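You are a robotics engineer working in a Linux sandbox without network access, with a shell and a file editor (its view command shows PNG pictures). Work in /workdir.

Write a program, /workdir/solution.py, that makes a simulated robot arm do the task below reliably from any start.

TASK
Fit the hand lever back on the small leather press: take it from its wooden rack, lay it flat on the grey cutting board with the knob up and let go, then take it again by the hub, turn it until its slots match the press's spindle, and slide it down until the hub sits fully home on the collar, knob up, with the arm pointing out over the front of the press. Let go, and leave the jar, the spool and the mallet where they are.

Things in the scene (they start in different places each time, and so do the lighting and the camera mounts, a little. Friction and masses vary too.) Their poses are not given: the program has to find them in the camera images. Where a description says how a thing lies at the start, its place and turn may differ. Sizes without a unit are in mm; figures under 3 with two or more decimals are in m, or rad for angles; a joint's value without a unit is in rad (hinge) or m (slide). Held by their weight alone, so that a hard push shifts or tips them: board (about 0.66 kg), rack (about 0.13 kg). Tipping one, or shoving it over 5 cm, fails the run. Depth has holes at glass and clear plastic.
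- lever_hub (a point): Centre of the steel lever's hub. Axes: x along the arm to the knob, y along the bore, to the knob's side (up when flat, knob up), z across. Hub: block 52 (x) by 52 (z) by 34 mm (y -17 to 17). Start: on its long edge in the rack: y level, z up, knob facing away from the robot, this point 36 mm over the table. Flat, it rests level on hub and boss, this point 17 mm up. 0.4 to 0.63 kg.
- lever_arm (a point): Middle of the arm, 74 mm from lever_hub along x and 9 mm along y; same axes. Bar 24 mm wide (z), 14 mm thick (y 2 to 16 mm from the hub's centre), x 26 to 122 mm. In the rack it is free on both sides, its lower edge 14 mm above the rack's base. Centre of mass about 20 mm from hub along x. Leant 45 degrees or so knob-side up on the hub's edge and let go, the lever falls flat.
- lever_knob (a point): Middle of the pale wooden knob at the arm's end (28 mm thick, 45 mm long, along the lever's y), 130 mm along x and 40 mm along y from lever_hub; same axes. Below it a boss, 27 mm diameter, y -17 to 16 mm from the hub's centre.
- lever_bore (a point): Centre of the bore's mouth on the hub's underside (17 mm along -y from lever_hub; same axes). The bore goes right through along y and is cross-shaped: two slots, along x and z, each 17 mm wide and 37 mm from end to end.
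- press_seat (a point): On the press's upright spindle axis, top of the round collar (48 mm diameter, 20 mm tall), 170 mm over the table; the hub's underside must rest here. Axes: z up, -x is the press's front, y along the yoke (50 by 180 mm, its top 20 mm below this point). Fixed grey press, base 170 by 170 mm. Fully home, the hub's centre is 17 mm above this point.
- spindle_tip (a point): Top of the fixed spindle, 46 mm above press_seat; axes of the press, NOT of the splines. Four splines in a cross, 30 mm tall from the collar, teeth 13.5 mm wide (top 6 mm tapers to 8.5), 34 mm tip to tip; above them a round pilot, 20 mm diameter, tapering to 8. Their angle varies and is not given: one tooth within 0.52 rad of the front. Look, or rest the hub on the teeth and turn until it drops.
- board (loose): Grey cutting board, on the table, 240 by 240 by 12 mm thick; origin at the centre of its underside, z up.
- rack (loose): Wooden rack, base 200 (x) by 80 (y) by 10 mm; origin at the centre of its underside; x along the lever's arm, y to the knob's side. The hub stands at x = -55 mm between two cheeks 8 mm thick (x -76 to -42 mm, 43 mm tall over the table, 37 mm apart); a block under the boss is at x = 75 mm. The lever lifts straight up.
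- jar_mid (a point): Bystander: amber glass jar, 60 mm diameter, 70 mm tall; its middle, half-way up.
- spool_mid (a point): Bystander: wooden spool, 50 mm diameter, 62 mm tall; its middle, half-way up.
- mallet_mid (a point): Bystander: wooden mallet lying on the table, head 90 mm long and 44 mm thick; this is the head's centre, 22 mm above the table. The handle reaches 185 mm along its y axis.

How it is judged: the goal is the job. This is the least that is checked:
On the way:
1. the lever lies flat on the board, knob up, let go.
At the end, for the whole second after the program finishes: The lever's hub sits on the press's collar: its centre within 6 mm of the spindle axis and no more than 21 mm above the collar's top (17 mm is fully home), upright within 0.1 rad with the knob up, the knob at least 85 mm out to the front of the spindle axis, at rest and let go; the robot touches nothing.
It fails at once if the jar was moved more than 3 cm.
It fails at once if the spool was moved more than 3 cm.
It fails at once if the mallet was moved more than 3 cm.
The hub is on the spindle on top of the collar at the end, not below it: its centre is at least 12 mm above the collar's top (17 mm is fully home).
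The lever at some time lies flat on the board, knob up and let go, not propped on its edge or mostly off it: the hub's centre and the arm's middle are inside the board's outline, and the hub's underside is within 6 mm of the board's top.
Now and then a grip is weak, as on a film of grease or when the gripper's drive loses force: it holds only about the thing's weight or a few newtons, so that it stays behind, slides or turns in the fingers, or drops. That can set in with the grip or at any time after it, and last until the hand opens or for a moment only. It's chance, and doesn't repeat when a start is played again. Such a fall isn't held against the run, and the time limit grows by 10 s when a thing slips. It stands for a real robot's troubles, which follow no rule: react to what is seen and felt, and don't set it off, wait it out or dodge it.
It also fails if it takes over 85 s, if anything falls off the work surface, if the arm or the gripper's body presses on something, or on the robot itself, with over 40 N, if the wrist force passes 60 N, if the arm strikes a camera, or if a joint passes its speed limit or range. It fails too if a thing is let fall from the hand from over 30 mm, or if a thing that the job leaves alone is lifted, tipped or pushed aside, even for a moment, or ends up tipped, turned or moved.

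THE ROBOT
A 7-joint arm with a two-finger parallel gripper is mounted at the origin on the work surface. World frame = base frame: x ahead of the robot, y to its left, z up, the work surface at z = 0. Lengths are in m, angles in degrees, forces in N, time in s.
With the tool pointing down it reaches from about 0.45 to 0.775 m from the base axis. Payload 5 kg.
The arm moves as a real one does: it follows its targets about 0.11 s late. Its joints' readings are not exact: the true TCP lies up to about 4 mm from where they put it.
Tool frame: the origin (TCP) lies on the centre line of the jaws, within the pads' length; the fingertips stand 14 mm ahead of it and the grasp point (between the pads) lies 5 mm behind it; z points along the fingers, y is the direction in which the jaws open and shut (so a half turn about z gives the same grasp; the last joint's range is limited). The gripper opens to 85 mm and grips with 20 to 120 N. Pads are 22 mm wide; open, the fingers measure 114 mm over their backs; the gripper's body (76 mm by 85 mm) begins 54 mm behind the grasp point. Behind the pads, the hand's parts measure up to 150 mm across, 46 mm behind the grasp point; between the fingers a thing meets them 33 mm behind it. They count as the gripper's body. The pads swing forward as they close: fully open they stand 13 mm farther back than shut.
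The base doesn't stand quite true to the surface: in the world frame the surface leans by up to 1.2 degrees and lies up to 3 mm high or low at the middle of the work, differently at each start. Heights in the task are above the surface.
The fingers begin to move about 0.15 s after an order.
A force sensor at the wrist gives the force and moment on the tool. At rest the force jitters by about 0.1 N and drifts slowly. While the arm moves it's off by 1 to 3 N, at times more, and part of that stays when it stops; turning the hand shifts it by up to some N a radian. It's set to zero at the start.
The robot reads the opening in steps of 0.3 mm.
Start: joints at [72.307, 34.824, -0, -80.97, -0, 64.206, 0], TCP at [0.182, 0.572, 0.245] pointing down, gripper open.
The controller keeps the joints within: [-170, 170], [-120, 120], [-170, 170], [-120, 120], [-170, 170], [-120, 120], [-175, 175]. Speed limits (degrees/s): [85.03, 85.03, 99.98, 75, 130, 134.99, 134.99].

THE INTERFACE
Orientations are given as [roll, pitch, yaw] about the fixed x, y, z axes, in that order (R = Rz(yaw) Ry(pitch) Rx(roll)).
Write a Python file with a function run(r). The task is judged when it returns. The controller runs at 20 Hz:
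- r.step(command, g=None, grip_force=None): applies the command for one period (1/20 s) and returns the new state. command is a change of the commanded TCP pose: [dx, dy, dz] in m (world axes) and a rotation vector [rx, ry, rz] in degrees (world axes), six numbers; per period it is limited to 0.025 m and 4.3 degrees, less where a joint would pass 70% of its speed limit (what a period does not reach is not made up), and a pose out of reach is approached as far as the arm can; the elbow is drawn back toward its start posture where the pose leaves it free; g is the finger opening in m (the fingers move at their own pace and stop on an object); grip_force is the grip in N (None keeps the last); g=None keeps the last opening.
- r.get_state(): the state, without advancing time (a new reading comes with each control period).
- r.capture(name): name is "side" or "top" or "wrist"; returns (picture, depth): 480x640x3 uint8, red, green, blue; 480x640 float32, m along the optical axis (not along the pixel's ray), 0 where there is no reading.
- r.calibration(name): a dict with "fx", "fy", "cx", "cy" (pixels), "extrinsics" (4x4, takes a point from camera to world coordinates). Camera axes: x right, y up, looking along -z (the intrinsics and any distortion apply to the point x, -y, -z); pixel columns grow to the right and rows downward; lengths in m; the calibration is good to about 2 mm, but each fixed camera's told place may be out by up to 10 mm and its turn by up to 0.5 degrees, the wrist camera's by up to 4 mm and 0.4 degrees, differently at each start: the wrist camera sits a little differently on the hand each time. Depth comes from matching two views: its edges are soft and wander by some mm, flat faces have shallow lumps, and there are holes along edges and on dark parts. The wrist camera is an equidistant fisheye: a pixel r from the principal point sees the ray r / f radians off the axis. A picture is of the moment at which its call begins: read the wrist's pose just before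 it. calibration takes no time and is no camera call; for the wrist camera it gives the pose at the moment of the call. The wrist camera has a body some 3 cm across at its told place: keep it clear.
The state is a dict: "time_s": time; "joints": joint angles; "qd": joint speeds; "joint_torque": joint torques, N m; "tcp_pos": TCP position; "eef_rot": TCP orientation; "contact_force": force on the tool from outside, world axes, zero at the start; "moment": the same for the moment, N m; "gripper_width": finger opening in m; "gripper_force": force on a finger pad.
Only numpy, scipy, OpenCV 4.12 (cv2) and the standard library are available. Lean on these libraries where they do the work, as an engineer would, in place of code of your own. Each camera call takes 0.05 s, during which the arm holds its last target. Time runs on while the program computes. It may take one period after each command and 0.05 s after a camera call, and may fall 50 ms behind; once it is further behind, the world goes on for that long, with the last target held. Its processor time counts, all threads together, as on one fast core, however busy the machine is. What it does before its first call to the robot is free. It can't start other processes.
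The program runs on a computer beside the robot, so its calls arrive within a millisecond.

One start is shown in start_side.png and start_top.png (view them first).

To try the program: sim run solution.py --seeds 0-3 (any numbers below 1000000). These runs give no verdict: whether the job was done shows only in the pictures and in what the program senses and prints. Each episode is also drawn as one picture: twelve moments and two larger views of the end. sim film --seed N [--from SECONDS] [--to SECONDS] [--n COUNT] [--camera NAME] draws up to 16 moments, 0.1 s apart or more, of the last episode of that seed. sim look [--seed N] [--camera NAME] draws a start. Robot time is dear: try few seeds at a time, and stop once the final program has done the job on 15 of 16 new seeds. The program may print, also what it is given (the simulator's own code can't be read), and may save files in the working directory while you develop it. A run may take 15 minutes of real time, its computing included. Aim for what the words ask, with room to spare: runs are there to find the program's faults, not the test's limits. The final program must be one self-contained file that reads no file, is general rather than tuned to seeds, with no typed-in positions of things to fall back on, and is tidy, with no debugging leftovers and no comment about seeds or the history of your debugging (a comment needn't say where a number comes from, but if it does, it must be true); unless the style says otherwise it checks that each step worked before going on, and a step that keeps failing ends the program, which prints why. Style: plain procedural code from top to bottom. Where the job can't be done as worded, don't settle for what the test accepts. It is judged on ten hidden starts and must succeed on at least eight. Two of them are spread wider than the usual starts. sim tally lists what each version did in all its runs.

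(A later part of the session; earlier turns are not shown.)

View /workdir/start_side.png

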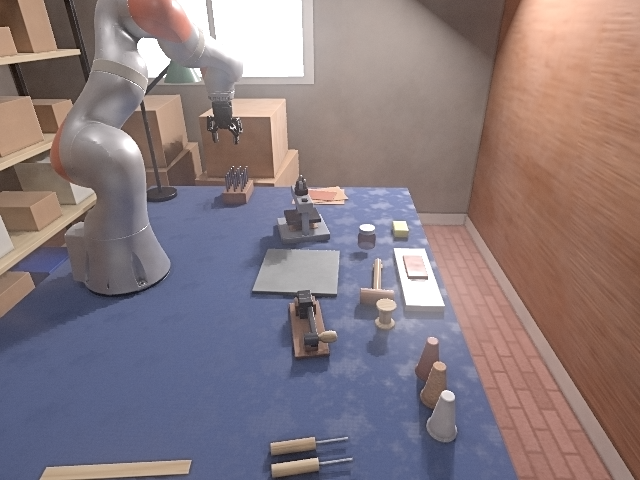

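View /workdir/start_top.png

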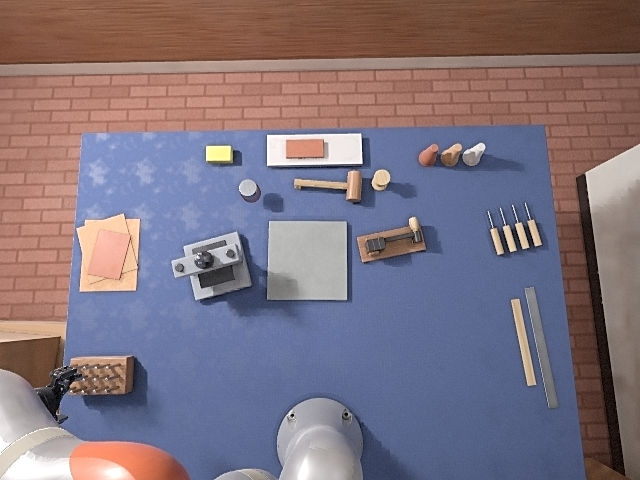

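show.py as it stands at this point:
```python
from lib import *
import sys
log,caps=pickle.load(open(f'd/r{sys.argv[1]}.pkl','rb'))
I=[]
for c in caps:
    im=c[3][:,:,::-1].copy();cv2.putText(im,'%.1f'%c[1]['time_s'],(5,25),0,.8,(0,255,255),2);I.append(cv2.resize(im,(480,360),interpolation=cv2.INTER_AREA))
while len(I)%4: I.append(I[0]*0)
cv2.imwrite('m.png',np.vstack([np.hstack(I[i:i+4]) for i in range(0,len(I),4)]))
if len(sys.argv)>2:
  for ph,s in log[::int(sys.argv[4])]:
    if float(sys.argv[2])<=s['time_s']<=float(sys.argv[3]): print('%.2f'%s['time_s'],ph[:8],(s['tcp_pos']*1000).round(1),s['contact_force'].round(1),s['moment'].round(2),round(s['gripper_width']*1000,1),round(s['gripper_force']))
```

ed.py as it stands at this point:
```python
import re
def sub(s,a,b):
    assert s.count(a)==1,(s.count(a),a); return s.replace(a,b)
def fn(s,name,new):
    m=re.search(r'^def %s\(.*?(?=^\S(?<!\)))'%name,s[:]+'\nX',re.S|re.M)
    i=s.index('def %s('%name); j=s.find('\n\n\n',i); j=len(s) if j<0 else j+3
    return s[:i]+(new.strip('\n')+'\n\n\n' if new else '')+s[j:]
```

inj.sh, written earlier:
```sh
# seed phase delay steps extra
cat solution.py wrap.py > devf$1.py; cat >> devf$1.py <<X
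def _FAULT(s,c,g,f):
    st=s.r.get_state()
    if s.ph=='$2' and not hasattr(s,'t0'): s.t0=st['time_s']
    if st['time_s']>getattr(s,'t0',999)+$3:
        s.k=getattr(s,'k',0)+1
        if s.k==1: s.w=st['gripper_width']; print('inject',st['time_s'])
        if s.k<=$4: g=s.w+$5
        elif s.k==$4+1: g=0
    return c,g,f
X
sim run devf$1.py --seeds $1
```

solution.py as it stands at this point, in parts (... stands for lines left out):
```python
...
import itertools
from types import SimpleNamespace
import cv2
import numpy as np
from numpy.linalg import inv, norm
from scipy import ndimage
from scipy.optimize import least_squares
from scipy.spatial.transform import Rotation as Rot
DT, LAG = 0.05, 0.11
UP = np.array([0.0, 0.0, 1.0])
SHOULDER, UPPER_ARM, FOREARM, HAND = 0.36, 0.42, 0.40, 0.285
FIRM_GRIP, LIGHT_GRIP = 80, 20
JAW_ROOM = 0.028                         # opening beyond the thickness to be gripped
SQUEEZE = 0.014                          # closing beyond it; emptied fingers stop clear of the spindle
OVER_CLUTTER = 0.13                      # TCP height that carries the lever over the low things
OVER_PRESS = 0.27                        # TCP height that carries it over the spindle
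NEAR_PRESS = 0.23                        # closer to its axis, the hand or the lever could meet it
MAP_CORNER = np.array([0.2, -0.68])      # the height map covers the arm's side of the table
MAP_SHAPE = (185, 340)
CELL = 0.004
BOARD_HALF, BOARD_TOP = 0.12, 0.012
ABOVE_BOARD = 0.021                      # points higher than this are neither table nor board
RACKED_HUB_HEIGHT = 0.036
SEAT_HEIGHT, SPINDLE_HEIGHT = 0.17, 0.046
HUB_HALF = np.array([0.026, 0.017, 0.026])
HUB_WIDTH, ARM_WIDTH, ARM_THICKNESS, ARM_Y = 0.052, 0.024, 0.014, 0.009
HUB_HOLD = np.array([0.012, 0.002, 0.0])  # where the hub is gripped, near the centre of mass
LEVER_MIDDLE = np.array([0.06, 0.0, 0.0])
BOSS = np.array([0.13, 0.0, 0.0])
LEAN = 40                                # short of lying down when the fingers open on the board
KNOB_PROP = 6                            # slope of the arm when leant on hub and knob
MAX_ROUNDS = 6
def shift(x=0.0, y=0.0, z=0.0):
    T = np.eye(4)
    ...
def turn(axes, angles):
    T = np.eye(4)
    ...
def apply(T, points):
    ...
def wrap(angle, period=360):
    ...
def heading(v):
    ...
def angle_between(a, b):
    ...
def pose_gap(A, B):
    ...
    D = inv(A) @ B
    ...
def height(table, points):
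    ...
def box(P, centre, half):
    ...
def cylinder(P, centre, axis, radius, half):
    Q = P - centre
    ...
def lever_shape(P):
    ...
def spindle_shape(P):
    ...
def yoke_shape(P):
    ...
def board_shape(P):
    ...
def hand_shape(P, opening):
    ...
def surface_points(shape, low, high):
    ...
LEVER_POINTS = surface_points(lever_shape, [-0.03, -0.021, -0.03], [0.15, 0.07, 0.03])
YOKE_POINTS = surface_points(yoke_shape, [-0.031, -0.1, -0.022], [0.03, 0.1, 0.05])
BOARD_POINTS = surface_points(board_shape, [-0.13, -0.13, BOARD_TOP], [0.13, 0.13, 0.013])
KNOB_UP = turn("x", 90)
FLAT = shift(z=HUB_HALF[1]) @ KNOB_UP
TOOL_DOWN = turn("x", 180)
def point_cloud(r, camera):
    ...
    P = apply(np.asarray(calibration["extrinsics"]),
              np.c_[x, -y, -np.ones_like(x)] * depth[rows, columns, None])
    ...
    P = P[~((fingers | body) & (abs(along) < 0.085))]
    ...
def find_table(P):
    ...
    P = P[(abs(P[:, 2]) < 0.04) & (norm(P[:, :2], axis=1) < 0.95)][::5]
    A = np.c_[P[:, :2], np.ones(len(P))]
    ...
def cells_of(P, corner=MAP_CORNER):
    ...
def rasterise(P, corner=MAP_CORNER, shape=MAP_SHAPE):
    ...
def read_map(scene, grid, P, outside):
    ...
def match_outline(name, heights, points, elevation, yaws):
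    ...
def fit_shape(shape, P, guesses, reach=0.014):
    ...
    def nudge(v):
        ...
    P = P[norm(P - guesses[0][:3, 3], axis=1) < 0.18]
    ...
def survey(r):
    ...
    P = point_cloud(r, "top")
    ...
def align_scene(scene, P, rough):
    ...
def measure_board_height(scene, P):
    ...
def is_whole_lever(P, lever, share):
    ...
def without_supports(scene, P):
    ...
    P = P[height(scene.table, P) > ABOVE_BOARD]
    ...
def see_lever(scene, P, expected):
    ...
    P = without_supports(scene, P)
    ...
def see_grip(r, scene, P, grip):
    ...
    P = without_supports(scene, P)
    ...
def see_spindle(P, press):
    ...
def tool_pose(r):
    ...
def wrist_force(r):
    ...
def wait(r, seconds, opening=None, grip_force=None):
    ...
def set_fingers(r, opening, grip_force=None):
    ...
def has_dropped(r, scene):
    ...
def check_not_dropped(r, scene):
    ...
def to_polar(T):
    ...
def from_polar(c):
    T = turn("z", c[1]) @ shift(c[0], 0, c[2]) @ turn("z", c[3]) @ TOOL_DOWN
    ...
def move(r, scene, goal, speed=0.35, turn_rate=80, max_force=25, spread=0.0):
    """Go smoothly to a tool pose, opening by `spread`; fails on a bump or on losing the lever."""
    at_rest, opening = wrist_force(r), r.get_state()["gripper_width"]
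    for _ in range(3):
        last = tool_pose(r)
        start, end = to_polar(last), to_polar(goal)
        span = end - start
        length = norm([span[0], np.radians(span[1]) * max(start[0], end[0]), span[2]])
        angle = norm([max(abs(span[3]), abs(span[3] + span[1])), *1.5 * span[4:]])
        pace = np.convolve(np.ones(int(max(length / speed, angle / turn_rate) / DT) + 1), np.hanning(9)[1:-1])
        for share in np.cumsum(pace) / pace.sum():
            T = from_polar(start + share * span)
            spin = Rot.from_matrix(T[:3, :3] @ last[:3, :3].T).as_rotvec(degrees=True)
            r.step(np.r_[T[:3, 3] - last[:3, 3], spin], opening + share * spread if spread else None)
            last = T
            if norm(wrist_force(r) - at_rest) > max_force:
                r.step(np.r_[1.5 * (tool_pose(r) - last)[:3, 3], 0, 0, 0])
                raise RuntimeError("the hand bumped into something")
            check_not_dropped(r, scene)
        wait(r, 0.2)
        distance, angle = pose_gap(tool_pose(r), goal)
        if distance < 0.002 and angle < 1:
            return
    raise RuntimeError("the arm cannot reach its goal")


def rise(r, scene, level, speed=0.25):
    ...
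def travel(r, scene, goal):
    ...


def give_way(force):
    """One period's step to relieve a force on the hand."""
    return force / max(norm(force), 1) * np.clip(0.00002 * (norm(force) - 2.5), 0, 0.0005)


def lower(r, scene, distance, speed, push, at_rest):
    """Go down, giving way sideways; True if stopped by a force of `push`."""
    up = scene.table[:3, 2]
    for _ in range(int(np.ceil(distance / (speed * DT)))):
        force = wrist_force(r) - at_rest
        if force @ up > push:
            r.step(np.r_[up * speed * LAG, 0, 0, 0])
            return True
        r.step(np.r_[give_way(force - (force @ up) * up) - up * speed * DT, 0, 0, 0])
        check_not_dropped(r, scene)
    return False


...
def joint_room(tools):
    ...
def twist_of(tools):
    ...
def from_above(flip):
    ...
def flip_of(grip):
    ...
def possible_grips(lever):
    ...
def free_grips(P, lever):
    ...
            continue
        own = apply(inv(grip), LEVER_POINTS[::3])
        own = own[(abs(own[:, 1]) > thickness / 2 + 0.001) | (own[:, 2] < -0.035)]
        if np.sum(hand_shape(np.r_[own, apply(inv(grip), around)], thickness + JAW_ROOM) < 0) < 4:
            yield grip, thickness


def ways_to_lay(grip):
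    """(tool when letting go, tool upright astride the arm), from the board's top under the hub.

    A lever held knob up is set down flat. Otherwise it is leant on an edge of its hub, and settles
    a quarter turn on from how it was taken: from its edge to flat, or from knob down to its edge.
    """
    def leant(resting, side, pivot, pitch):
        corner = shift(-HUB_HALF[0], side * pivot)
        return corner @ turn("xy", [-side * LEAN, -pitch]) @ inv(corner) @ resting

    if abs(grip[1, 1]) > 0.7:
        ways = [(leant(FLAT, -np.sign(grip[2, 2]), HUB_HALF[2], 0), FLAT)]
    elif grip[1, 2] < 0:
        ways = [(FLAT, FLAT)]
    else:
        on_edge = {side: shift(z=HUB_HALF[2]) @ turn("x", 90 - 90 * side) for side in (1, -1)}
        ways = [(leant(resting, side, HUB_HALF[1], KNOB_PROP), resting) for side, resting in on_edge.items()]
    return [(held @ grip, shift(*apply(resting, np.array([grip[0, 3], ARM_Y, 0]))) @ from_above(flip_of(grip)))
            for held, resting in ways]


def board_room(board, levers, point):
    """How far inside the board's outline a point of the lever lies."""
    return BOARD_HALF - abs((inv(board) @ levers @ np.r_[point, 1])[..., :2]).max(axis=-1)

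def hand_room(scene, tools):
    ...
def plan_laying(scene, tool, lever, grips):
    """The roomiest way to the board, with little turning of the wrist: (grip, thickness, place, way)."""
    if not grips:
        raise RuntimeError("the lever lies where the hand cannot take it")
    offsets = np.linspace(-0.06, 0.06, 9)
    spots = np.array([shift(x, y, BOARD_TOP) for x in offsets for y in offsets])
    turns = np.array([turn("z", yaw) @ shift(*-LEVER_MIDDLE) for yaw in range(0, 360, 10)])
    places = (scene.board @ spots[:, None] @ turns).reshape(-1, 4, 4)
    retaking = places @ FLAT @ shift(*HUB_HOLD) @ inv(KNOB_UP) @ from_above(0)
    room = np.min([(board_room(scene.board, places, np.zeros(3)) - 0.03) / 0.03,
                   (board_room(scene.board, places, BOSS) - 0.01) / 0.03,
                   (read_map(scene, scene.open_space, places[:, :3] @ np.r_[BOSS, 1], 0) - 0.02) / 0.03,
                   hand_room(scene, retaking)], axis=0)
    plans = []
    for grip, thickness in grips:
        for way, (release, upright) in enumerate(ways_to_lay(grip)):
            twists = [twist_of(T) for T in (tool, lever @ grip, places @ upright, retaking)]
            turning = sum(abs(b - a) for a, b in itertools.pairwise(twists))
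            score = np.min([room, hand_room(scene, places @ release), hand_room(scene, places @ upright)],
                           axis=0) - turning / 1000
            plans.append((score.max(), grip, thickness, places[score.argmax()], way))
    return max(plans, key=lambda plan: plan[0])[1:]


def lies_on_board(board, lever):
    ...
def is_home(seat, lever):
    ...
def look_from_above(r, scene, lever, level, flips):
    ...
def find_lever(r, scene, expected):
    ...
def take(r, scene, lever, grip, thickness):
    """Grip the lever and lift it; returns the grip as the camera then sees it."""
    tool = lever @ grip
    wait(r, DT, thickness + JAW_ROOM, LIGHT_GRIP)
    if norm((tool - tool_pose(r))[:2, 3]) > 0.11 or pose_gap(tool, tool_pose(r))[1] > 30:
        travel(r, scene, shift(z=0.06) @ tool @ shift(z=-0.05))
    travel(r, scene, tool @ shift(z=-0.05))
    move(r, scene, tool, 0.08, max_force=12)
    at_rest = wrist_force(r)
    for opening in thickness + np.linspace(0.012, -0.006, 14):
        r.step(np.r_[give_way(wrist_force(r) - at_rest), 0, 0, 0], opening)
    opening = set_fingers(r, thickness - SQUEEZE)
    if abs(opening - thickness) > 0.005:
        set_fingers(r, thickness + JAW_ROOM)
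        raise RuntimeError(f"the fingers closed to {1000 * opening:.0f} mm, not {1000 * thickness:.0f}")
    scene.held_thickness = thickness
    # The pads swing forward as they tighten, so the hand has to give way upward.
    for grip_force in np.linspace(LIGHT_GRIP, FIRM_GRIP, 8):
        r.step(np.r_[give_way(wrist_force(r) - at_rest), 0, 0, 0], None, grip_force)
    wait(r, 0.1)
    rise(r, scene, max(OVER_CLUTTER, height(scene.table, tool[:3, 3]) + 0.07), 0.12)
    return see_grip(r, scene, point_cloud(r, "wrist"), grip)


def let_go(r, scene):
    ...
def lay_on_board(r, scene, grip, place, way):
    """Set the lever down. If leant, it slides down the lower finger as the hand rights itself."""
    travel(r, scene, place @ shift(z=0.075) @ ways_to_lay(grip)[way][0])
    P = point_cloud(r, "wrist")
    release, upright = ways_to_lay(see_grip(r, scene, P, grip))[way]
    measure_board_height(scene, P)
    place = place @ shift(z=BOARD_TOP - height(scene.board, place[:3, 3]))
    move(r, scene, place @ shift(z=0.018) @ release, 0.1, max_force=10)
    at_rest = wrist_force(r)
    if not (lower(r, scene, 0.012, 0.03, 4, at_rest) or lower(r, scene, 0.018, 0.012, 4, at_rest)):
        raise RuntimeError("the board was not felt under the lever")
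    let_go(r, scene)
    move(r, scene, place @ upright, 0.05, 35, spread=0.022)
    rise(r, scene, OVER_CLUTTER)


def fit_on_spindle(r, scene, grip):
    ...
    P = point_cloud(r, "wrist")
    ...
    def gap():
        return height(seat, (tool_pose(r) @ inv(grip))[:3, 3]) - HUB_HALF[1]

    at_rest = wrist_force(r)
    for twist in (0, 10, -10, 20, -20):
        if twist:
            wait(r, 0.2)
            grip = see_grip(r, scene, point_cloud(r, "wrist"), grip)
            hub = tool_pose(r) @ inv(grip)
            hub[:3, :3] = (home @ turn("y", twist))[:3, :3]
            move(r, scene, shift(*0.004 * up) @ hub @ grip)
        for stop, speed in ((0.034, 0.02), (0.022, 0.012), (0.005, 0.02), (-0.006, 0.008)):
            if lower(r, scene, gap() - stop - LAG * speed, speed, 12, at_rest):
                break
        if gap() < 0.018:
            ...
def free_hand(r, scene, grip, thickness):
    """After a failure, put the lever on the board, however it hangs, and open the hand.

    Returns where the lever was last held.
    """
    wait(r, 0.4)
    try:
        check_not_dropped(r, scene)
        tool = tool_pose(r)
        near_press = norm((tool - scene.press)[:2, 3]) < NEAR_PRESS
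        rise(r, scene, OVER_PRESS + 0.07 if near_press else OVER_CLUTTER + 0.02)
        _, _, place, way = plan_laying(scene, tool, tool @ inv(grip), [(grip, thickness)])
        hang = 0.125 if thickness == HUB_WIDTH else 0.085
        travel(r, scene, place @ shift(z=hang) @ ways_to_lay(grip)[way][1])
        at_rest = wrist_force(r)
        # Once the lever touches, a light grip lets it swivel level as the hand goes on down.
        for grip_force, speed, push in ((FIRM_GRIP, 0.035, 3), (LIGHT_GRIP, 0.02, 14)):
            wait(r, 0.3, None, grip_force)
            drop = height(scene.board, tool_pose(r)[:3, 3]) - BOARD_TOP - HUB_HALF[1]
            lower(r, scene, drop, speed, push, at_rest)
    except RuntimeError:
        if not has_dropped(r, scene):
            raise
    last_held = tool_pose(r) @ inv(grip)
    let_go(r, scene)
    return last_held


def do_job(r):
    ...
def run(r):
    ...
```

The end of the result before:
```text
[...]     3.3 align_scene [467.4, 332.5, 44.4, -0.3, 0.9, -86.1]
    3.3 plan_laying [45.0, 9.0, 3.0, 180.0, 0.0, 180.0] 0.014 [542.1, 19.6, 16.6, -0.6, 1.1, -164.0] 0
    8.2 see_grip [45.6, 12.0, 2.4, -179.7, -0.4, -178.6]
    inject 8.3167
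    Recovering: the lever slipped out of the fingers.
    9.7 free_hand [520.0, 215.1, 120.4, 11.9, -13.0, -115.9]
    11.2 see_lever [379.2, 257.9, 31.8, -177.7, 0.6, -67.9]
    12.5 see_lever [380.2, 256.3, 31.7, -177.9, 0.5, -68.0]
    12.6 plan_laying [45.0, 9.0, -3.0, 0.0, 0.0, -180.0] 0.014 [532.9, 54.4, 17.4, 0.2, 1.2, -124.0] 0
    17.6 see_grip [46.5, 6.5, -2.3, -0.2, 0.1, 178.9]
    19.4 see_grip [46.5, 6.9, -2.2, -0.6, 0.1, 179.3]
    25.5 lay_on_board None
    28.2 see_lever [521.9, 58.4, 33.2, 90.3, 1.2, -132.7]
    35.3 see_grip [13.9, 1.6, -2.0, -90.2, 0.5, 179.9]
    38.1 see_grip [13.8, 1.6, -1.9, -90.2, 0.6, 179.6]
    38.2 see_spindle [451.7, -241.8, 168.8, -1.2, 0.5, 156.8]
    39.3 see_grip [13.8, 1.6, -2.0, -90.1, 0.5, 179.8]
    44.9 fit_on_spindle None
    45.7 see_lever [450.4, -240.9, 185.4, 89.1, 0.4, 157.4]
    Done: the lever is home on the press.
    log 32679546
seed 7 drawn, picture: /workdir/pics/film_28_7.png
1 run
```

```bash
cd /workdir; python3 show.py 39862132 9.4 11.3 2;  python3 show.py 39862132 43.2 45 1
```

```text
9.43 plan_lay [ 546.5 -394.2   45.2] [ 1.2 -0.6 -0.2] [-0.17 -0.31 -0.01] 13.8 13
9.53 plan_lay [ 546.5 -394.2   45.2] [ 0.4 -0.2  0.5] [-0.09 -0.23 -0.01] 13.5 22
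9.62 plan_lay [ 546.5 -394.3   45.2] [ 0.5 -0.2  0.6] [-0.09 -0.22 -0.02] 13.5 22
9.72 plan_lay [ 546.5 -394.2   45.2] [ 0.4 -0.2  0.4] [-0.12 -0.21 -0.01] 13.5 21
9.82 plan_lay [ 546.5 -394.2   45.2] [ 0.5 -0.3  0.2] [-0.12 -0.22 -0.02] 13.5 21
9.93 plan_lay [ 546.5 -394.2   45.1] [ 0.3 -0.2  0.6] [-0.1  -0.19 -0.01] 13.2 32
10.03 plan_lay [ 546.5 -394.2   45.2] [ 0.3 -0.3  1. ] [-0.1  -0.17 -0.01] 13.2 36
10.12 plan_lay [ 546.5 -394.2   45.2] [ 0.3 -0.1  1. ] [-0.09 -0.18 -0.  ] 13.2 36
10.22 plan_lay [ 546.5 -394.3   45.2] [ 0.3 -0.3  0.8] [-0.1  -0.17 -0.  ] 13.2 36
10.32 plan_lay [ 546.5 -394.3   45.2] [ 0.2 -0.3  0.8] [-0.1  -0.17 -0.  ] 13.2 36
10.43 plan_lay [ 546.5 -394.2   45.3] [ 1.  -0.1 -1.8] [-0.11 -0.34 -0.02] 13.2 36
10.53 plan_lay [ 546.4 -394.1   46.8] [ 0.9  0.1 -4. ] [-0.11 -0.28 -0.04] 13.2 34
10.62 plan_lay [ 546.4 -394.1   52.6] [ 0.5 -0.5 -3.7] [-0.09 -0.21 -0.02] 12.9 35
10.72 plan_lay [ 546.5 -394.1   62.5] [ 0.1 -0.3 -2.9] [-0.01 -0.01  0.02] 12.3 35
10.82 plan_lay [ 546.8 -394.1   73.9] [ 0.1 -0.3 -0.4] [-0.02 -0.04 -0.  ] 0.6 0
10.93 free_han [ 547.1 -394.2   83.1] [ 0.  -0.1  2.6] [-0.03 -0.05 -0.01] 0.0 0
11.03 free_han [ 547.  -394.1   84.9] [-0.3  0.1  0.4] [-0.02 -0.04 -0.  ] 0.0 0
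11.12 free_han [ 547.  -394.1   85. ] [-0.1 -0.1  0.1] [-0.02 -0.04 -0.  ] 0.0 0
11.22 free_han [ 547.  -394.1   85. ] [-0.1 -0.   0. ] [-0.02 -0.03  0.  ] 0.0 0
43.20 plan_lay [545.8 -68.4  79.4] [ 0.  -2.2 -5.7] [-0.09 -0.04  0.09] 49.4 87
43.25 plan_lay [545.8 -68.4  77.6] [ 0.2 -2.4 -5.8] [-0.09 -0.06  0.09] 49.4 87
43.30 plan_lay [545.8 -68.4  75.9] [ 0.3 -2.7 -6. ] [-0.09 -0.05  0.09] 49.4 87
43.35 plan_lay [545.8 -68.4  74.1] [ 0.4 -2.5 -6.1] [-0.09 -0.05  0.1 ] 49.4 87
43.40 plan_lay [545.7 -68.4  72.3] [ 0.9 -2.2 -5.9] [-0.09 -0.05  0.09] 49.4 87
43.45 plan_lay [545.7 -68.4  70.6] [ 0.6 -2.2 -6. ] [-0.1  -0.06  0.09] 49.4 87
43.50 plan_lay [545.7 -68.4  68.8] [ 0.3 -2.6 -5.8] [-0.09 -0.05  0.09] 49.4 87
43.55 plan_lay [545.7 -68.5  67.1] [ 0.2 -2.3 -6. ] [-0.09 -0.05  0.08] 49.4 87
43.60 plan_lay [545.6 -68.5  65.3] [ 0.3 -2.2 -5.7] [-0.09 -0.06  0.08] 49.4 87
43.65 plan_lay [545.6 -68.5  63.6] [ 0.1 -2.4 -5.8] [-0.09 -0.05  0.09] 49.4 87
43.70 plan_lay [545.6 -68.5  61.9] [ 0.4 -2.  -5.8] [-0.09 -0.05  0.08] 49.4 87
43.75 plan_lay [545.6 -68.5  60.1] [ 0.2 -2.1 -5.9] [-0.09 -0.05  0.09] 49.4 87
43.80 plan_lay [545.5 -68.5  58.3] [ 0.4 -2.1 -6. ] [-0.09 -0.05  0.08] 49.4 87
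43.85 plan_lay [545.5 -68.5  56.6] [ 1.  -2.1 -5.9] [-0.09 -0.05  0.09] 49.4 87
43.90 plan_lay [545.5 -68.5  54.8] [ 0.2 -2.5 -5.9] [-0.08 -0.05  0.09] 49.4 87
43.95 plan_lay [545.5 -68.4  53.1] [-0.  -2.7 -5.8] [-0.09 -0.05  0.09] 49.4 87
44.00 plan_lay [545.7 -68.5  51.9] [-13.4  -2.1  66.6] [0.93 2.04 0.21] 49.4 95
```

```bash
cd /workdir; cat > e5.py <<'E'
from ed import *
s=open('solution.py').read()
s=fn(s,'see_grip','''
def see_held_lever(scene, P, tool, grip, swings):
    """The pose of the lever in the hand, which may have sagged or swung. None if unclear."""
    P = without_supports(scene, P)
    guesses = [tool @ shift(z=sag) @ turn("y", swing) @ inv(grip) for sag in (0, 0.015) for swing in swings]
    count, lever = fit_shape(lever_shape, P, guesses)
    nearby = np.sum(lever_shape(apply(inv(lever), P)) < 0.012)
    return lever if count > max(500, 0.65 * nearby) else None


def see_grip(r, scene, P, grip):
    """The grip as the camera sees it; fails if it is no longer close to `grip`."""
    tool = tool_pose(r)
    lever = see_held_lever(scene, P, tool, grip, [0])
    if lever is None:
        raise RuntimeError("the lever is not where it should be in the hand")
    seen = inv(lever) @ tool
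    slid, swung = pose_gap(grip, seen)
    if slid > 0.009 or swung > 8:
        raise RuntimeError(f"the lever moved in the fingers ({1000 * slid:.0f} mm, {swung:.0f} degrees)")
    return seen
''')
s=sub(s,'def lower(r, scene, distance, speed, push, at_rest):','def lower(r, scene, distance, push, at_rest, speed=0.012):')
s=sub(s,'"""Go down, giving way','"""Feel the way down, giving way')
s=sub(s,'''    move(r, scene, place @ shift(z=0.018) @ release, 0.1, max_force=10)
    at_rest = wrist_force(r)
    if not (lower(r, scene, 0.012, 0.03, 4, at_rest) or lower(r, scene, 0.018, 0.012, 4, at_rest)):''','''    move(r, scene, place @ shift(z=0.014) @ release, 0.1, max_force=10)
    if not lower(r, scene, 0.025, 4, wrist_force(r)):''')
s=sub(s,'''        for stop, speed in ((0.034, 0.02), (0.022, 0.012), (0.005, 0.02), (-0.006, 0.008)):
            if lower(r, scene, gap() - stop - LAG * speed, speed, 12, at_rest):
                break
''','''        if not lower(r, scene, gap() - 0.003, 12, at_rest):
            lower(r, scene, 0.008, 12, at_rest, 0.007)
''')
s=sub(s,'''        at_rest = wrist_force(r)
        # Once the lever touches, a light grip lets it swivel level as the hand goes on down.
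        for grip_force, speed, push in ((FIRM_GRIP, 0.035, 3), (LIGHT_GRIP, 0.02, 14)):''','''        lever = see_held_lever(scene, point_cloud(r, "wrist"), tool_pose(r), grip, range(-60, 61, 20))
        if lever is not None:
            clearance = height(scene.board, apply(lever, LEVER_POINTS)).min() - BOARD_TOP
            move(r, scene, shift(z=0.02 - clearance) @ tool_pose(r), 0.1, max_force=10)
        at_rest = wrist_force(r)
        # Once the lever touches, a light grip lets it swivel level as the hand goes on down.
        for grip_force, speed, push in ((FIRM_GRIP, 0.014, 3), (LIGHT_GRIP, 0.018, 12)):''')
s=sub(s,'lower(r, scene, drop, speed, push, at_rest)','lower(r, scene, drop, push, at_rest, speed)')
open('solution.py','w').write(s)
E
python3 e5.py; bash inj.sh 6 fit_on_spindle 1.0 1 0.0032 | grep -v see_grip; cat solution.py wrap.py > dev.py; sim run dev.py --seeds 8-13 | grep -v -e see_grip -e plan_lay -e drawn
```

```text
seed 6: ran (59.33 s, 3.23 s of it while the program computed)
  peaks (forces smoothed over 0.04 s; joint_speed as a share of its limit): {'wrist_N': 13.34, 'joint_speed': 0.59}
  printed:
    1.4 plan_laying [45.0, 9.0, 3.0, 180.0, 0.0, 180.0] 0.014 [556.0, -80.9, 15.5, 0.6, -0.4, 137.0] 0
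    6.6 align_scene [554.7, -349.0, 42.2, -2.2, -0.3, -111.7]
    6.6 plan_laying [45.0, 9.0, 3.0, 180.0, 0.0, 180.0] 0.014 [554.0, -76.7, 17.3, 0.6, -0.4, 137.0] 0
    20.7 lay_on_board None
    21.5 see_lever [546.8, -82.9, 36.2, 90.1, -0.4, 144.8]
    inject 27.675
    Recovering: the lever moved in the fingers (21 mm, 3 degrees).
    30.9 plan_laying [12.0, 2.0, 0.0, -90.0, 0.0, -180.0] 0.052 [554.0, -76.7, 19.3, 0.6, -0.4, 137.0] 0
    39.6 free_hand [555.6, -76.4, 35.5, 90.6, -0.4, 137.0]
    41.4 see_lever [555.7, -76.2, 36.2, 90.5, -0.2, 136.8]
    49.6 see_spindle [486.0, 274.7, 179.1, 0.6, -0.5, 146.5]
    57.1 fit_on_spindle None
    58.0 see_lever [486.0, 276.0, 196.1, 90.3, -0.4, 146.8]
    Done: the lever is home on the press.
    log 39862132
seed 6 drawn, picture: /workdir/pics/film_29_6.png
1 run
seed 8: ran (20.57 s, 1.82 s of it while the program computed)
  peaks (forces smoothed over 0.04 s; joint_speed as a share of its limit): {'wrist_N': 32.59, 'joint_speed': 0.55}
  printed:
    6.6 align_scene [568.2, -293.9, 39.1, -1.8, -0.3, -97.7]
    Recovering: the hand bumped into something.
    Stopped: the hand bumped into something.
    log 38578499
seed 9: ran (17.47 s, 1.72 s of it while the program computed)
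  peaks (forces smoothed over 0.04 s; joint_speed as a share of its limit): {'wrist_N': 32.74, 'joint_speed': 0.44}
  printed:
    3.8 align_scene [494.5, 281.4, 38.1, -2.1, -0.0, -80.1]
    Recovering: the hand bumped into something.
    Stopped: the hand bumped into something.
    log 37525813
seed 10: ran (48.88 s, 3.02 s of it while the program computed)
  peaks (forces smoothed over 0.04 s; joint_speed as a share of its limit): {'wrist_N': 12.02, 'joint_speed': 0.54}
  printed:
    6.0 align_scene [540.6, -229.9, 37.3, -2.2, 0.4, -79.3]
    20.0 lay_on_board None
    20.8 see_lever [472.9, -6.9, 32.4, 90.1, 0.4, 51.9]
    Recovering: the lever slipped out of the fingers.
    28.4 free_hand [473.6, -7.5, 74.0, 90.1, 0.4, 51.9]
    30.6 see_lever [479.8, -5.0, 32.8, 90.7, 0.7, 51.7]
    39.0 see_spindle [511.3, 323.3, 175.5, -0.7, -1.0, 171.5]
    46.6 fit_on_spindle None
    47.5 see_lever [511.9, 324.0, 192.7, 89.6, -0.2, 171.4]
    Done: the lever is home on the press.
    log 39973920
seed 11: ran (39.87 s, 2.27 s of it while the program computed)
  peaks (forces smoothed over 0.04 s; joint_speed as a share of its limit): {'wrist_N': 14.74, 'joint_speed': 0.65}
  printed:
    5.9 align_scene [469.8, -139.3, 34.3, -0.7, -0.3, -101.2]
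    19.4 lay_on_board None
    20.2 see_lever [485.5, 114.9, 25.8, 89.9, -0.2, -9.5]
    30.0 see_spindle [550.8, 398.9, 166.3, 0.4, 0.2, 173.3]
    37.6 fit_on_spindle None
    38.5 see_lever [550.0, 398.6, 183.0, 90.5, 1.0, 173.6]
    Done: the lever is home on the press.
    log 33969548
seed 12: ran (16.9 s, 1.85 s of it while the program computed)
  peaks (forces smoothed over 0.04 s; joint_speed as a share of its limit): {'wrist_N': 25.87, 'joint_speed': 0.39}
  printed:
    3.4 align_scene [459.7, 404.8, 37.4, -0.0, -0.3, -98.0]
    Recovering: the hand bumped into something.
    Stopped: the hand bumped into something.
    log 34566497
seed 13: ran (35.78 s, 2.33 s of it while the program computed)
  peaks (forces smoothed over 0.04 s; joint_speed as a share of its limit): {'wrist_N': 15.72, 'joint_speed': 0.54}
  printed:
    3.9 align_scene [620.6, 344.4, 43.0, -1.8, 0.3, -109.7]
    17.2 lay_on_board None
    18.0 see_lever [563.7, 22.9, 34.7, 90.0, 0.1, -150.8]
    25.9 see_spindle [543.1, -281.9, 174.1, -0.2, -0.5, 147.0]
    33.5 fit_on_spindle None
    34.4 see_lever [543.0, -281.9, 191.2, 90.6, -0.0, 147.4]
    Done: the lever is home on the press.
    log 39427453
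6 run
```

```bash
cd /workdir; python3 show.py 38578499 15.5 20 2; echo; python3 show.py 34566497 12.5 17 2; sim film --seed 12 --from 12.8 --to 15.8 --n 12 --camera wrist; cp $(ls -t pics/part* | head -1) m2.png
```

View /workdir/m2.png

```text
15.57 see_grip [451.3 -66.9  70.4] [ 1.2  4.1 -6.3] [ 0.62 -1.52 -0.02] 12.3 79
15.68 see_grip [451.3 -66.9  69.1] [ 1.5  4.  -5.5] [ 0.6  -1.48 -0.01] 12.3 79
15.78 see_grip [451.3 -66.9  69. ] [ 1.5  3.8 -5.4] [ 0.59 -1.47 -0.02] 12.3 79
15.88 see_grip [451.4 -67.   68.8] [ 1.6  3.8 -4.9] [ 0.59 -1.45 -0.02] 12.3 79
15.97 see_grip [451.4 -66.9  67.7] [ 1.4  3.7 -5.5] [ 0.6  -1.47 -0.02] 12.3 79
16.07 see_grip [451.3 -66.9  66.5] [ 1.4  3.7 -5.3] [ 0.59 -1.46 -0.02] 12.3 79
16.18 see_grip [451.3 -67.   65.4] [ 1.5  3.8 -5.4] [ 0.6  -1.46 -0.02] 12.3 79
16.27 see_grip [451.3 -66.9  64.1] [ 1.3  3.7 -5.3] [ 0.6  -1.47 -0.02] 12.3 79
16.38 see_grip [451.3 -66.9  62.9] [ 1.5  3.9 -5.2] [ 0.6  -1.46 -0.02] 12.3 79
16.48 see_grip [451.3 -66.9  61.7] [ 1.3  4.2 -5.3] [ 0.59 -1.46 -0.01] 12.3 79
16.57 see_grip [451.3 -66.9  60.5] [ 1.3  3.7 -5.2] [ 0.59 -1.46 -0.01] 12.3 79
16.68 see_grip [451.3 -66.9  59.3] [ 1.3  3.7 -5.2] [ 0.6  -1.47 -0.02] 12.3 79
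16.77 see_grip [451.2 -67.   58.1] [ 1.4  4.1 -5. ] [ 0.59 -1.47 -0.02] 12.3 79
16.88 see_grip [451.3 -66.9  56.9] [ 1.5  3.9 -5.3] [ 0.6  -1.47 -0.02] 12.3 79
16.98 see_grip [451.3 -66.9  55.7] [ 1.5  3.8 -5.2] [ 0.6  -1.46 -0.01] 12.3 79
17.07 see_grip [451.2 -66.9  54.6] [ 1.5  4.5 -1.2] [ 0.28 -0.93 -0.11] 12.3 79
17.18 see_grip [451.1 -67.   54.3] [ 2.   4.1 -0.1] [ 0.05 -0.85  0.02] 12.3 79
17.27 see_grip [451.3 -67.   54.7] [ 1.4  3.6 -3. ] [ 0.29 -1.16  0.02] 12.3 79
17.38 see_grip [451.2 -66.9  54.8] [ 1.9  3.8 -2.4] [ 0.34 -1.17 -0.  ] 25.5 1
17.48 see_grip [451.3 -67.   54.8] [ 1.4  3.9 -3.8] [ 0.45 -1.22 -0.05] 36.2 1
17.57 see_grip [451.2 -67.   54.8] [ 1.3  4.  -3.8] [ 0.44 -1.22 -0.04] 36.4 1
17.68 see_grip [451.3 -67.   54.7] [ 1.5  4.1 -3.8] [ 0.43 -1.22 -0.02] 36.4 1
17.77 see_grip [451.4 -66.9  54.6] [ 1.9  4.1 -3.8] [ 0.39 -1.21 -0.01] 36.4 1
17.88 see_grip [451.9 -66.8  54.1] [ 1.4  4.3 -4.4] [ 0.38 -1.21  0.  ] 36.7 1
17.98 see_grip [452.8 -66.5  53.6] [ 1.9  3.7 -3.7] [ 0.39 -1.15 -0.02] 37.6 1
18.07 see_grip [453.8 -66.2  53. ] [ 2.   4.3 -3.2] [ 0.42 -1.12 -0.04] 38.5 1
18.18 see_grip [454.9 -65.9  52.3] [1.6 4.1 0.2] [ 0.24 -0.71 -0.02] 39.6 0
18.27 see_grip [455.9 -65.6  51.7] [ 1.7  3.9 -0.3] [ 0.22 -0.68 -0.01] 40.5 0
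18.38 see_grip [456.9 -65.4  51. ] [1.3 4.  0. ] [ 0.21 -0.65 -0.01] 41.6 0
18.48 see_grip [457.9 -65.   50.3] [ 1.2  3.3 -0.4] [ 0.2  -0.62 -0.01] 42.5 0
18.57 see_grip [459.  -64.7  49.6] [1.8 3.7 0. ] [ 0.19 -0.57 -0.01] 43.6 0
18.68 see_grip [460.  -64.4  48.9] [ 1.8  3.9 -0.5] [ 0.18 -0.54 -0.01] 44.5 0
18.77 see_grip [461.  -64.1  48.2] [ 1.8  3.5 -0. ] [ 0.16 -0.5  -0.01] 45.6 0
18.88 see_grip [462.1 -63.8  47.5] [ 1.5  3.6 -0.1] [ 0.15 -0.45 -0.  ] 46.8 0
18.98 see_grip [462.9 -63.5  47. ] [-1.1  3.  10.8] [-0.28  1.15  0.01] 47.6 6
19.07 see_grip [463.6 -63.3  46.6] [-4.5  2.  30.6] [-0.88  3.6   0.01] 48.8 15
19.18 see_grip [463.6 -63.4  47. ] [-0.1  4.5 21.3] [-0.18  1.71 -0.09] 49.7 11
19.27 see_grip [463.2 -63.6  48.5] [2.3 4.2 3.1] [ 0.12 -0.29 -0.01] 50.2 1

12.50 see_grip [ 503.4 -108.1   66.2] [ 0.4  0.5 -4.5] [ 1.34 -0.71  0.03] 12.1 79
12.60 see_grip [ 503.5 -108.1   65. ] [ 0.   0.6 -4.4] [ 1.34 -0.71  0.03] 12.1 79
12.70 see_grip [ 503.4 -108.1   63.8] [ 0.2  0.7 -4.8] [ 1.33 -0.71  0.04] 12.1 79
12.80 see_grip [ 503.5 -108.2   62.6] [ 0.   0.4 -4.4] [ 1.34 -0.72  0.04] 12.1 79
12.90 see_grip [ 503.5 -108.1   61.4] [ 0.3  0.7 -4.3] [ 1.34 -0.71  0.04] 12.1 79
13.00 see_grip [ 503.5 -108.2   60.2] [ 0.4  0.5 -4.7] [ 1.34 -0.71  0.03] 12.1 79
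13.10 see_grip [ 503.5 -108.2   59. ] [ 0.2  0.6 -4.5] [ 1.34 -0.71  0.04] 12.1 79
13.20 see_grip [ 503.5 -108.2   57.8] [ 0.3  0.4 -4.5] [ 1.35 -0.71  0.04] 12.1 79
13.30 see_grip [ 503.6 -108.2   56.6] [-0.4  1.4  0.2] [ 0.66 -0.36 -0.09] 12.1 79
13.40 see_grip [ 503.5 -108.3   56.5] [0.4 1.  1.4] [ 0.42 -0.43  0.07] 12.1 80
13.50 see_grip [ 503.6 -108.2   56.8] [ 0.2  0.2 -2.6] [ 0.97 -0.63  0.07] 12.1 79
13.60 see_grip [ 503.6 -108.2   56.9] [ 0.   0.8 -2.4] [ 1.01 -0.59  0.03] 25.5 1
13.70 see_grip [ 503.6 -108.2   56.8] [-0.   0.6 -3.1] [ 1.1  -0.61  0.01] 35.9 1
13.80 see_grip [ 503.6 -108.2   56.8] [ 0.2  0.4 -2.6] [ 0.99 -0.62  0.05] 36.2 1
13.90 see_grip [ 503.6 -108.2   56.8] [ 0.1  0.5 -2.9] [ 1.05 -0.63  0.03] 36.2 1
14.00 see_grip [ 503.6 -108.1   56.6] [ 0.5  0.8 -3.4] [ 1.05 -0.65  0.05] 36.2 1
14.10 see_grip [ 503.9 -107.6   56.3] [ 0.8  1.1 -2.8] [ 1.04 -0.62  0.02] 36.4 1
14.20 see_grip [ 504.4 -106.9   55.8] [ 0.8  0.9 -2.9] [ 1.01 -0.58  0.01] 37.3 1
14.30 see_grip [ 504.9 -106.2   55.3] [ 0.2  0.6 -2.5] [ 0.98 -0.56  0.03] 38.2 1
14.40 see_grip [ 505.5 -105.4   54.7] [-0.2  0.2 -0. ] [ 0.62 -0.37  0.01] 39.3 0
14.50 see_grip [ 506.1 -104.6   54.2] [ 0.1  0.8 -0.2] [ 0.59 -0.35  0.02] 40.2 0
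14.60 see_grip [ 506.6 -103.9   53.6] [0.4 0.6 0. ] [ 0.55 -0.33  0.02] 41.3 0
14.70 see_grip [ 507.2 -103.    53. ] [ 0.2  0.9 -0.4] [ 0.52 -0.31  0.02] 42.2 0
14.80 see_grip [ 507.7 -102.3   52.4] [0.1 0.9 0.1] [ 0.49 -0.29  0.01] 43.3 0
14.90 see_grip [ 508.3 -101.4   51.8] [-0.1  0.7  0.2] [ 0.45 -0.27  0.02] 44.2 0
15.00 see_grip [ 508.8 -100.6   51.2] [ 0.1  0.3 -0.4] [ 0.42 -0.25  0.02] 45.3 0
15.10 see_grip [509.4 -99.8  50.6] [ 0.3  0.6 -0.2] [ 0.38 -0.21  0.01] 46.5 0
15.20 see_grip [509.9 -99.   50. ] [ 0.3  0.7 -0. ] [ 0.35 -0.21  0.01] 47.4 0
15.30 see_grip [510.3 -98.2  49.5] [-1.1 -1.1 10.1] [-0.89  0.7  -0.02] 48.5 5
15.40 see_grip [510.7 -97.9  49.4] [-4.9 -1.4 31. ] [-2.47  2.46 -0.29] 49.4 16
15.50 see_grip [510.5 -98.5  50.3] [0.6 2.7 7.9] [ 0.03  0.17 -0.04] 50.5 4
15.60 see_grip [510.1 -98.7  53.4] [0.3 1.1 3.3] [ 0.22 -0.11  0.01] 50.5 0
picture: /workdir/pics/part_3_12.png
```

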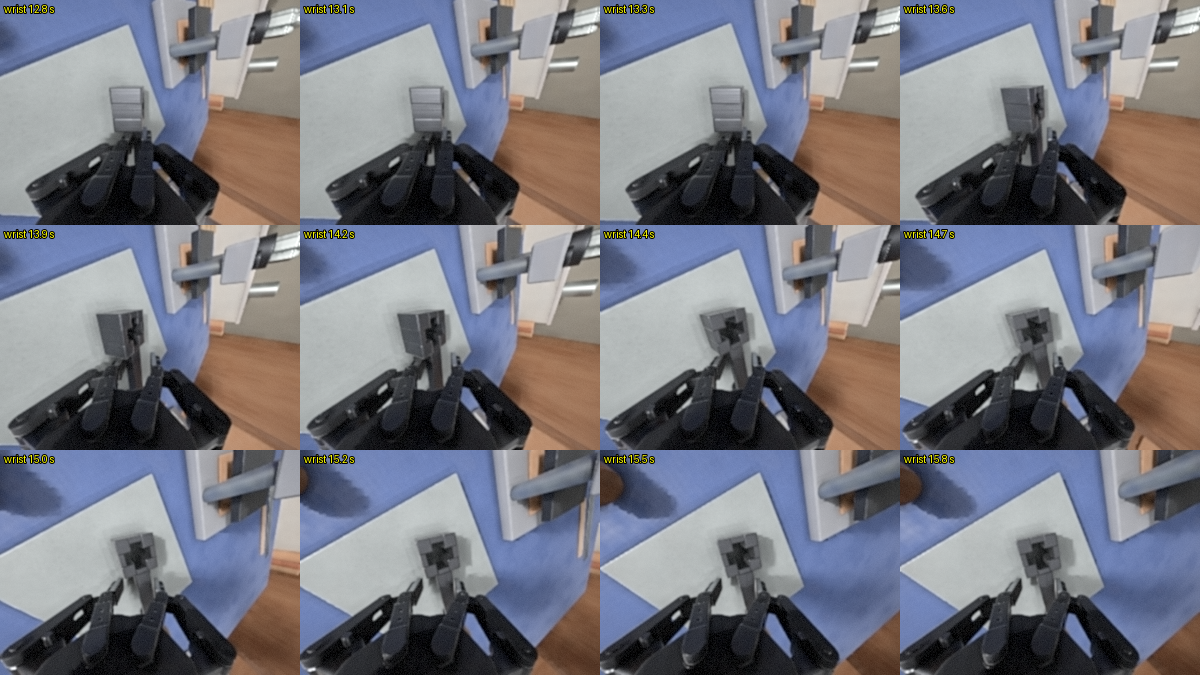

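```bash
cd /workdir; cat > e6.py <<'E'
from ed import *
s=open('solution.py').read()
s=fn(s,'ways_to_lay','''
def ways_to_lay(grip):
    """(tool when letting go, tool upright and clear again), from the board's top under the hub.

    A lever held knob up is set down flat. Otherwise it is leant on an edge of its hub, and settles
    a quarter turn on from how it was taken: from its edge to flat, or from knob down to its edge.
    """
    def way(resting, side, pivot=0.0, pitch=0):
        corner = shift(-HUB_HALF[0], side * pivot)
        leant = corner @ turn("xy", [-side * LEAN, -pitch]) @ inv(corner) @ resting
        over_arm = apply(resting, np.array([grip[0, 3], ARM_Y, 0])) + [0, side * 0.012, 0.028]
        return leant @ grip, shift(*over_arm) @ from_above(flip_of(grip))

    if abs(grip[1, 1]) > 0.7:
        return [way(FLAT, -np.sign(grip[2, 2]), HUB_HALF[2])]
    if grip[1, 2] < 0:
        return [way(FLAT, 0)]
    return [way(shift(z=HUB_HALF[2]) @ turn("x", 90 - 90 * side), side, HUB_HALF[1], KNOB_PROP)
            for side in (1, -1)]
''')
s=sub(s,'hang = 0.125 if thickness == HUB_WIDTH else 0.085','hang = 0.1 if thickness == HUB_WIDTH else 0.06')
s=sub(s,'''            if norm(wrist_force(r) - at_rest) > max_force:
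                r.step(np.r_[1.5 * (tool_pose(r) - last)[:3, 3], 0, 0, 0])
''','''            force = wrist_force(r)
            if norm(force - at_rest) > max_force and norm(force) > norm(at_rest):
                r.step(np.r_[1.5 * (tool_pose(r) - last)[:3, 3], 0, 0, 0])
                wait(r, 0.3)
''')
open('solution.py','w').write(s)
E
python3 e6.py; cat solution.py wrap.py > dev.py; for s in 8-9 11-12; do sim run dev.py --seeds $s | grep -v -e see_grip -e drawn; done; python3 show.py 34566497 13.2 17 2
```

```text
seed 8: ran (39.41 s, 2.21 s of it while the program computed)
  peaks (forces smoothed over 0.04 s; joint_speed as a share of its limit): {'wrist_N': 12.24, 'joint_speed': 0.56}
  printed:
    1.5 plan_laying [45.0, 9.0, 3.0, 180.0, 0.0, 180.0] 0.014 [491.6, -106.9, 15.7, 0.4, -0.0, 107.0] 0
    6.5 align_scene [568.0, -293.9, 39.2, -2.1, -0.3, -97.5]
    6.5 plan_laying [45.0, 9.0, 3.0, 180.0, 0.0, 180.0] 0.014 [496.1, -99.5, 15.3, 0.4, -0.1, 117.0] 0
    20.9 lay_on_board None
    21.7 see_lever [480.8, -107.9, 32.2, 90.7, 0.2, 130.6]
    29.6 see_spindle [469.8, 225.7, 172.4, 0.2, -0.4, 171.3]
    37.2 fit_on_spindle None
    38.1 see_lever [469.2, 224.8, 189.4, 90.5, 0.0, 170.9]
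    Done: the lever is home on the press.
    log 38578499
seed 9: ran (36.35 s, 2.2 s of it while the program computed)
  peaks (forces smoothed over 0.04 s; joint_speed as a share of its limit): {'wrist_N': 12.32, 'joint_speed': 0.59}
  printed:
    1.4 plan_laying [45.0, 9.0, 3.0, 180.0, 0.0, 180.0] 0.014 [527.5, -133.2, 16.3, 0.8, -0.1, 131.0] 0
    3.8 align_scene [493.9, 281.0, 38.1, -1.9, -0.0, -79.8]
    3.8 plan_laying [45.0, 9.0, 3.0, 180.0, 0.0, 180.0] 0.014 [523.0, -149.8, 16.9, 0.8, -0.2, 141.0] 0
    17.8 lay_on_board None
    18.6 see_lever [512.8, -163.4, 34.4, 90.9, 0.3, 155.0]
    26.4 see_spindle [548.6, -392.4, 176.4, 0.7, -0.5, 160.0]
    34.1 fit_on_spindle None
    35.0 see_lever [549.0, -391.9, 193.7, 91.0, 0.2, 160.0]
    Done: the lever is home on the press.
    log 37525813
2 run
seed 11: ran (39.82 s, 2.32 s of it while the program computed)
  peaks (forces smoothed over 0.04 s; joint_speed as a share of its limit): {'wrist_N': 10.16, 'joint_speed': 0.65}
  printed:
    1.5 plan_laying [45.0, 9.0, 3.0, 180.0, 0.0, 180.0] 0.014 [458.7, 130.8, 3.7, -0.4, -0.2, -9.0] 0
    6.0 align_scene [469.8, -139.4, 34.3, -0.2, -0.2, -101.2]
    6.1 plan_laying [45.0, 9.0, 3.0, 180.0, 0.0, 180.0] 0.014 [481.1, 107.5, 8.3, -0.3, -0.3, -19.0] 0
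    19.5 lay_on_board None
    20.3 see_lever [486.8, 120.8, 25.7, 89.4, -0.3, -4.2]
    30.0 see_spindle [550.8, 398.7, 166.3, 0.4, 0.2, 172.7]
    37.6 fit_on_spindle None
    38.5 see_lever [550.2, 398.9, 183.0, 90.8, 1.0, 173.8]
    Done: the lever is home on the press.
    log 33969548
seed 12: ran (35.55 s, 2.35 s of it while the program computed)
  peaks (forces smoothed over 0.04 s; joint_speed as a share of its limit): {'wrist_N': 12.34, 'joint_speed': 0.49}
  printed:
    1.5 plan_laying [45.0, 9.0, 3.0, 180.0, 0.0, 180.0] 0.014 [554.8, -105.6, 13.6, -0.3, 1.0, 147.0] 0
    3.4 align_scene [459.7, 404.8, 37.4, -0.0, -0.3, -98.0]
    3.4 plan_laying [45.0, 9.0, 3.0, 180.0, 0.0, 180.0] 0.014 [553.6, -115.5, 17.9, -0.3, 1.0, 147.0] 0
    17.2 lay_on_board None
    18.0 see_lever [544.4, -129.6, 36.7, 90.0, 1.4, 160.0]
    25.7 see_spindle [530.0, -367.7, 179.8, -0.3, 0.9, 145.4]
    33.3 fit_on_spindle None
    34.2 see_lever [529.4, -366.7, 197.0, 90.1, 1.4, 144.9]
    Done: the lever is home on the press.
    log 34566497
2 run
13.28 see_grip [ 503.4 -108.3   56.6] [-0.6  1.8  4.4] [ 0.06 -0.1  -0.17] 12.1 80
13.38 see_grip [ 503.5 -108.3   56.9] [ 0.3  0.2 -1.9] [ 0.85 -0.64  0.08] 12.1 79
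13.47 see_grip [ 503.5 -108.3   57.1] [-0.3  0.8 -1.9] [ 0.99 -0.55 -0.05] 18.1 1
13.57 see_grip [ 503.4 -108.3   57.1] [-0.   0.6 -2.8] [ 1.07 -0.6  -0.  ] 33.0 1
13.68 see_grip [ 503.4 -108.2   57. ] [-0.1  0.6 -3.2] [ 1.07 -0.61  0.02] 36.2 1
13.78 see_grip [ 503.4 -108.3   57.1] [ 0.2  0.6 -3. ] [ 1.05 -0.63  0.04] 36.2 1
13.88 see_grip [ 503.5 -108.2   57.1] [ 0.5  0.4 -3.1] [ 1.03 -0.66  0.06] 36.2 1
13.97 see_grip [ 503.5 -108.1   57.2] [ 0.7  0.9 -3.7] [ 1.06 -0.63  0.03] 36.2 1
14.07 see_grip [ 503.7 -107.8   57.7] [ 1.2  0.6 -2.8] [ 1.03 -0.59  0.01] 36.7 1
14.18 see_grip [ 503.9 -107.5   58.4] [ 0.1  0.5 -2.7] [ 0.99 -0.57  0.02] 37.6 1
14.28 see_grip [ 504.1 -107.2   59.1] [ 0.3  0.5 -2.1] [ 0.95 -0.54  0.01] 38.7 1
14.38 see_grip [ 504.3 -106.9   59.9] [0.1 0.4 0. ] [ 0.6  -0.36  0.02] 39.6 0
14.47 see_grip [ 504.6 -106.6   60.6] [0.3 0.9 0.1] [ 0.57 -0.34  0.02] 40.8 0
14.57 see_grip [ 504.8 -106.2   61.3] [ 0.4  0.9 -0.4] [ 0.53 -0.32  0.02] 41.9 0
14.68 see_grip [ 505.  -105.8   62. ] [ 0.2  1.  -0.4] [ 0.5  -0.3   0.02] 42.8 0
14.78 see_grip [ 505.2 -105.5   62.7] [-0.1  0.3 -0.2] [ 0.47 -0.28  0.02] 43.9 0
14.88 see_grip [ 505.4 -105.1   63.4] [-0.1  0.6  0.1] [ 0.43 -0.26  0.02] 44.8 0
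14.97 see_grip [ 505.6 -104.7   64. ] [ 0.1  0.  -0.7] [ 0.4  -0.24  0.02] 45.9 0
15.07 see_grip [ 505.9 -104.3   64.7] [ 0.1  0.3 -0.2] [ 0.36 -0.21  0.01] 46.8 0
15.18 see_grip [ 506.1 -104.    65.4] [-0.3  1.  -0.4] [ 0.32 -0.2   0.02] 47.9 0
15.28 see_grip [ 506.3 -103.7   66.1] [ 0.3  0.7 -0.2] [ 0.29 -0.17  0.02] 49.1 0
15.38 see_grip [ 506.5 -103.3   66.8] [ 0.3  0.6 -0.3] [ 0.26 -0.15  0.02] 49.9 0
15.47 see_grip [ 506.7 -102.9   67.5] [ 0.4  1.  -0.1] [ 0.22 -0.12  0.02] 51.1 0
15.57 see_grip [ 507.  -102.6   68.2] [ 0.4  0.9 -0.5] [ 0.18 -0.1   0.02] 51.9 0
15.68 see_grip [ 507.1 -102.2   68.8] [0.2 0.3 0.4] [ 0.14 -0.08  0.02] 53.1 0
15.78 see_grip [ 507.3 -101.9   69.5] [ 0.1  0.9 -0.5] [ 0.1  -0.06  0.02] 54.0 0
15.88 see_grip [ 507.6 -101.5   70.2] [ 0.   0.4 -0.3] [ 0.06 -0.02  0.02] 55.1 0
15.97 see_grip [ 507.8 -101.2   70.9] [0.7 0.7 0.2] [ 0.02 -0.    0.02] 56.0 0
16.07 see_grip [ 507.9 -100.9   71.5] [0.1 0.5 0.1] [-0.02  0.03  0.02] 57.1 0
16.18 see_grip [ 508.1 -100.9   71.9] [0.1 0.1 0.2] [-0.04  0.03  0.  ] 58.0 0
16.27 see_grip [ 508.1 -100.8   72. ] [0.3 0.5 0.3] [-0.03  0.04  0.01] 58.3 0
16.38 see_grip [ 508.1 -100.7   72. ] [0.5 0.6 0.1] [-0.02  0.03  0.01] 58.3 0
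16.48 see_grip [ 508.1 -100.7   72.2] [ 0.5  0.8 -0.7] [-0.02  0.04  0.01] 58.3 0
16.57 see_grip [ 507.9 -100.6   75.3] [ 0.4  1.5 -1.8] [-0.03  0.04  0.  ] 58.3 0
16.68 see_grip [ 507.7 -100.5   86.2] [ 0.7  0.3 -1.8] [-0.02  0.04  0.01] 58.3 0
16.77 see_grip [ 507.6 -100.5  104.2] [0.2 0.1 0.1] [-0.02  0.03  0.01] 58.3 0
16.88 see_grip [ 507.5 -100.5  121.9] [-0.1  0.6  2.6] [-0.03  0.03  0.01] 58.3 0
16.98 see_grip [ 507.4 -100.4  131.9] [-0.2  0.5  1.9] [-0.03  0.04  0.01] 58.3 0
```

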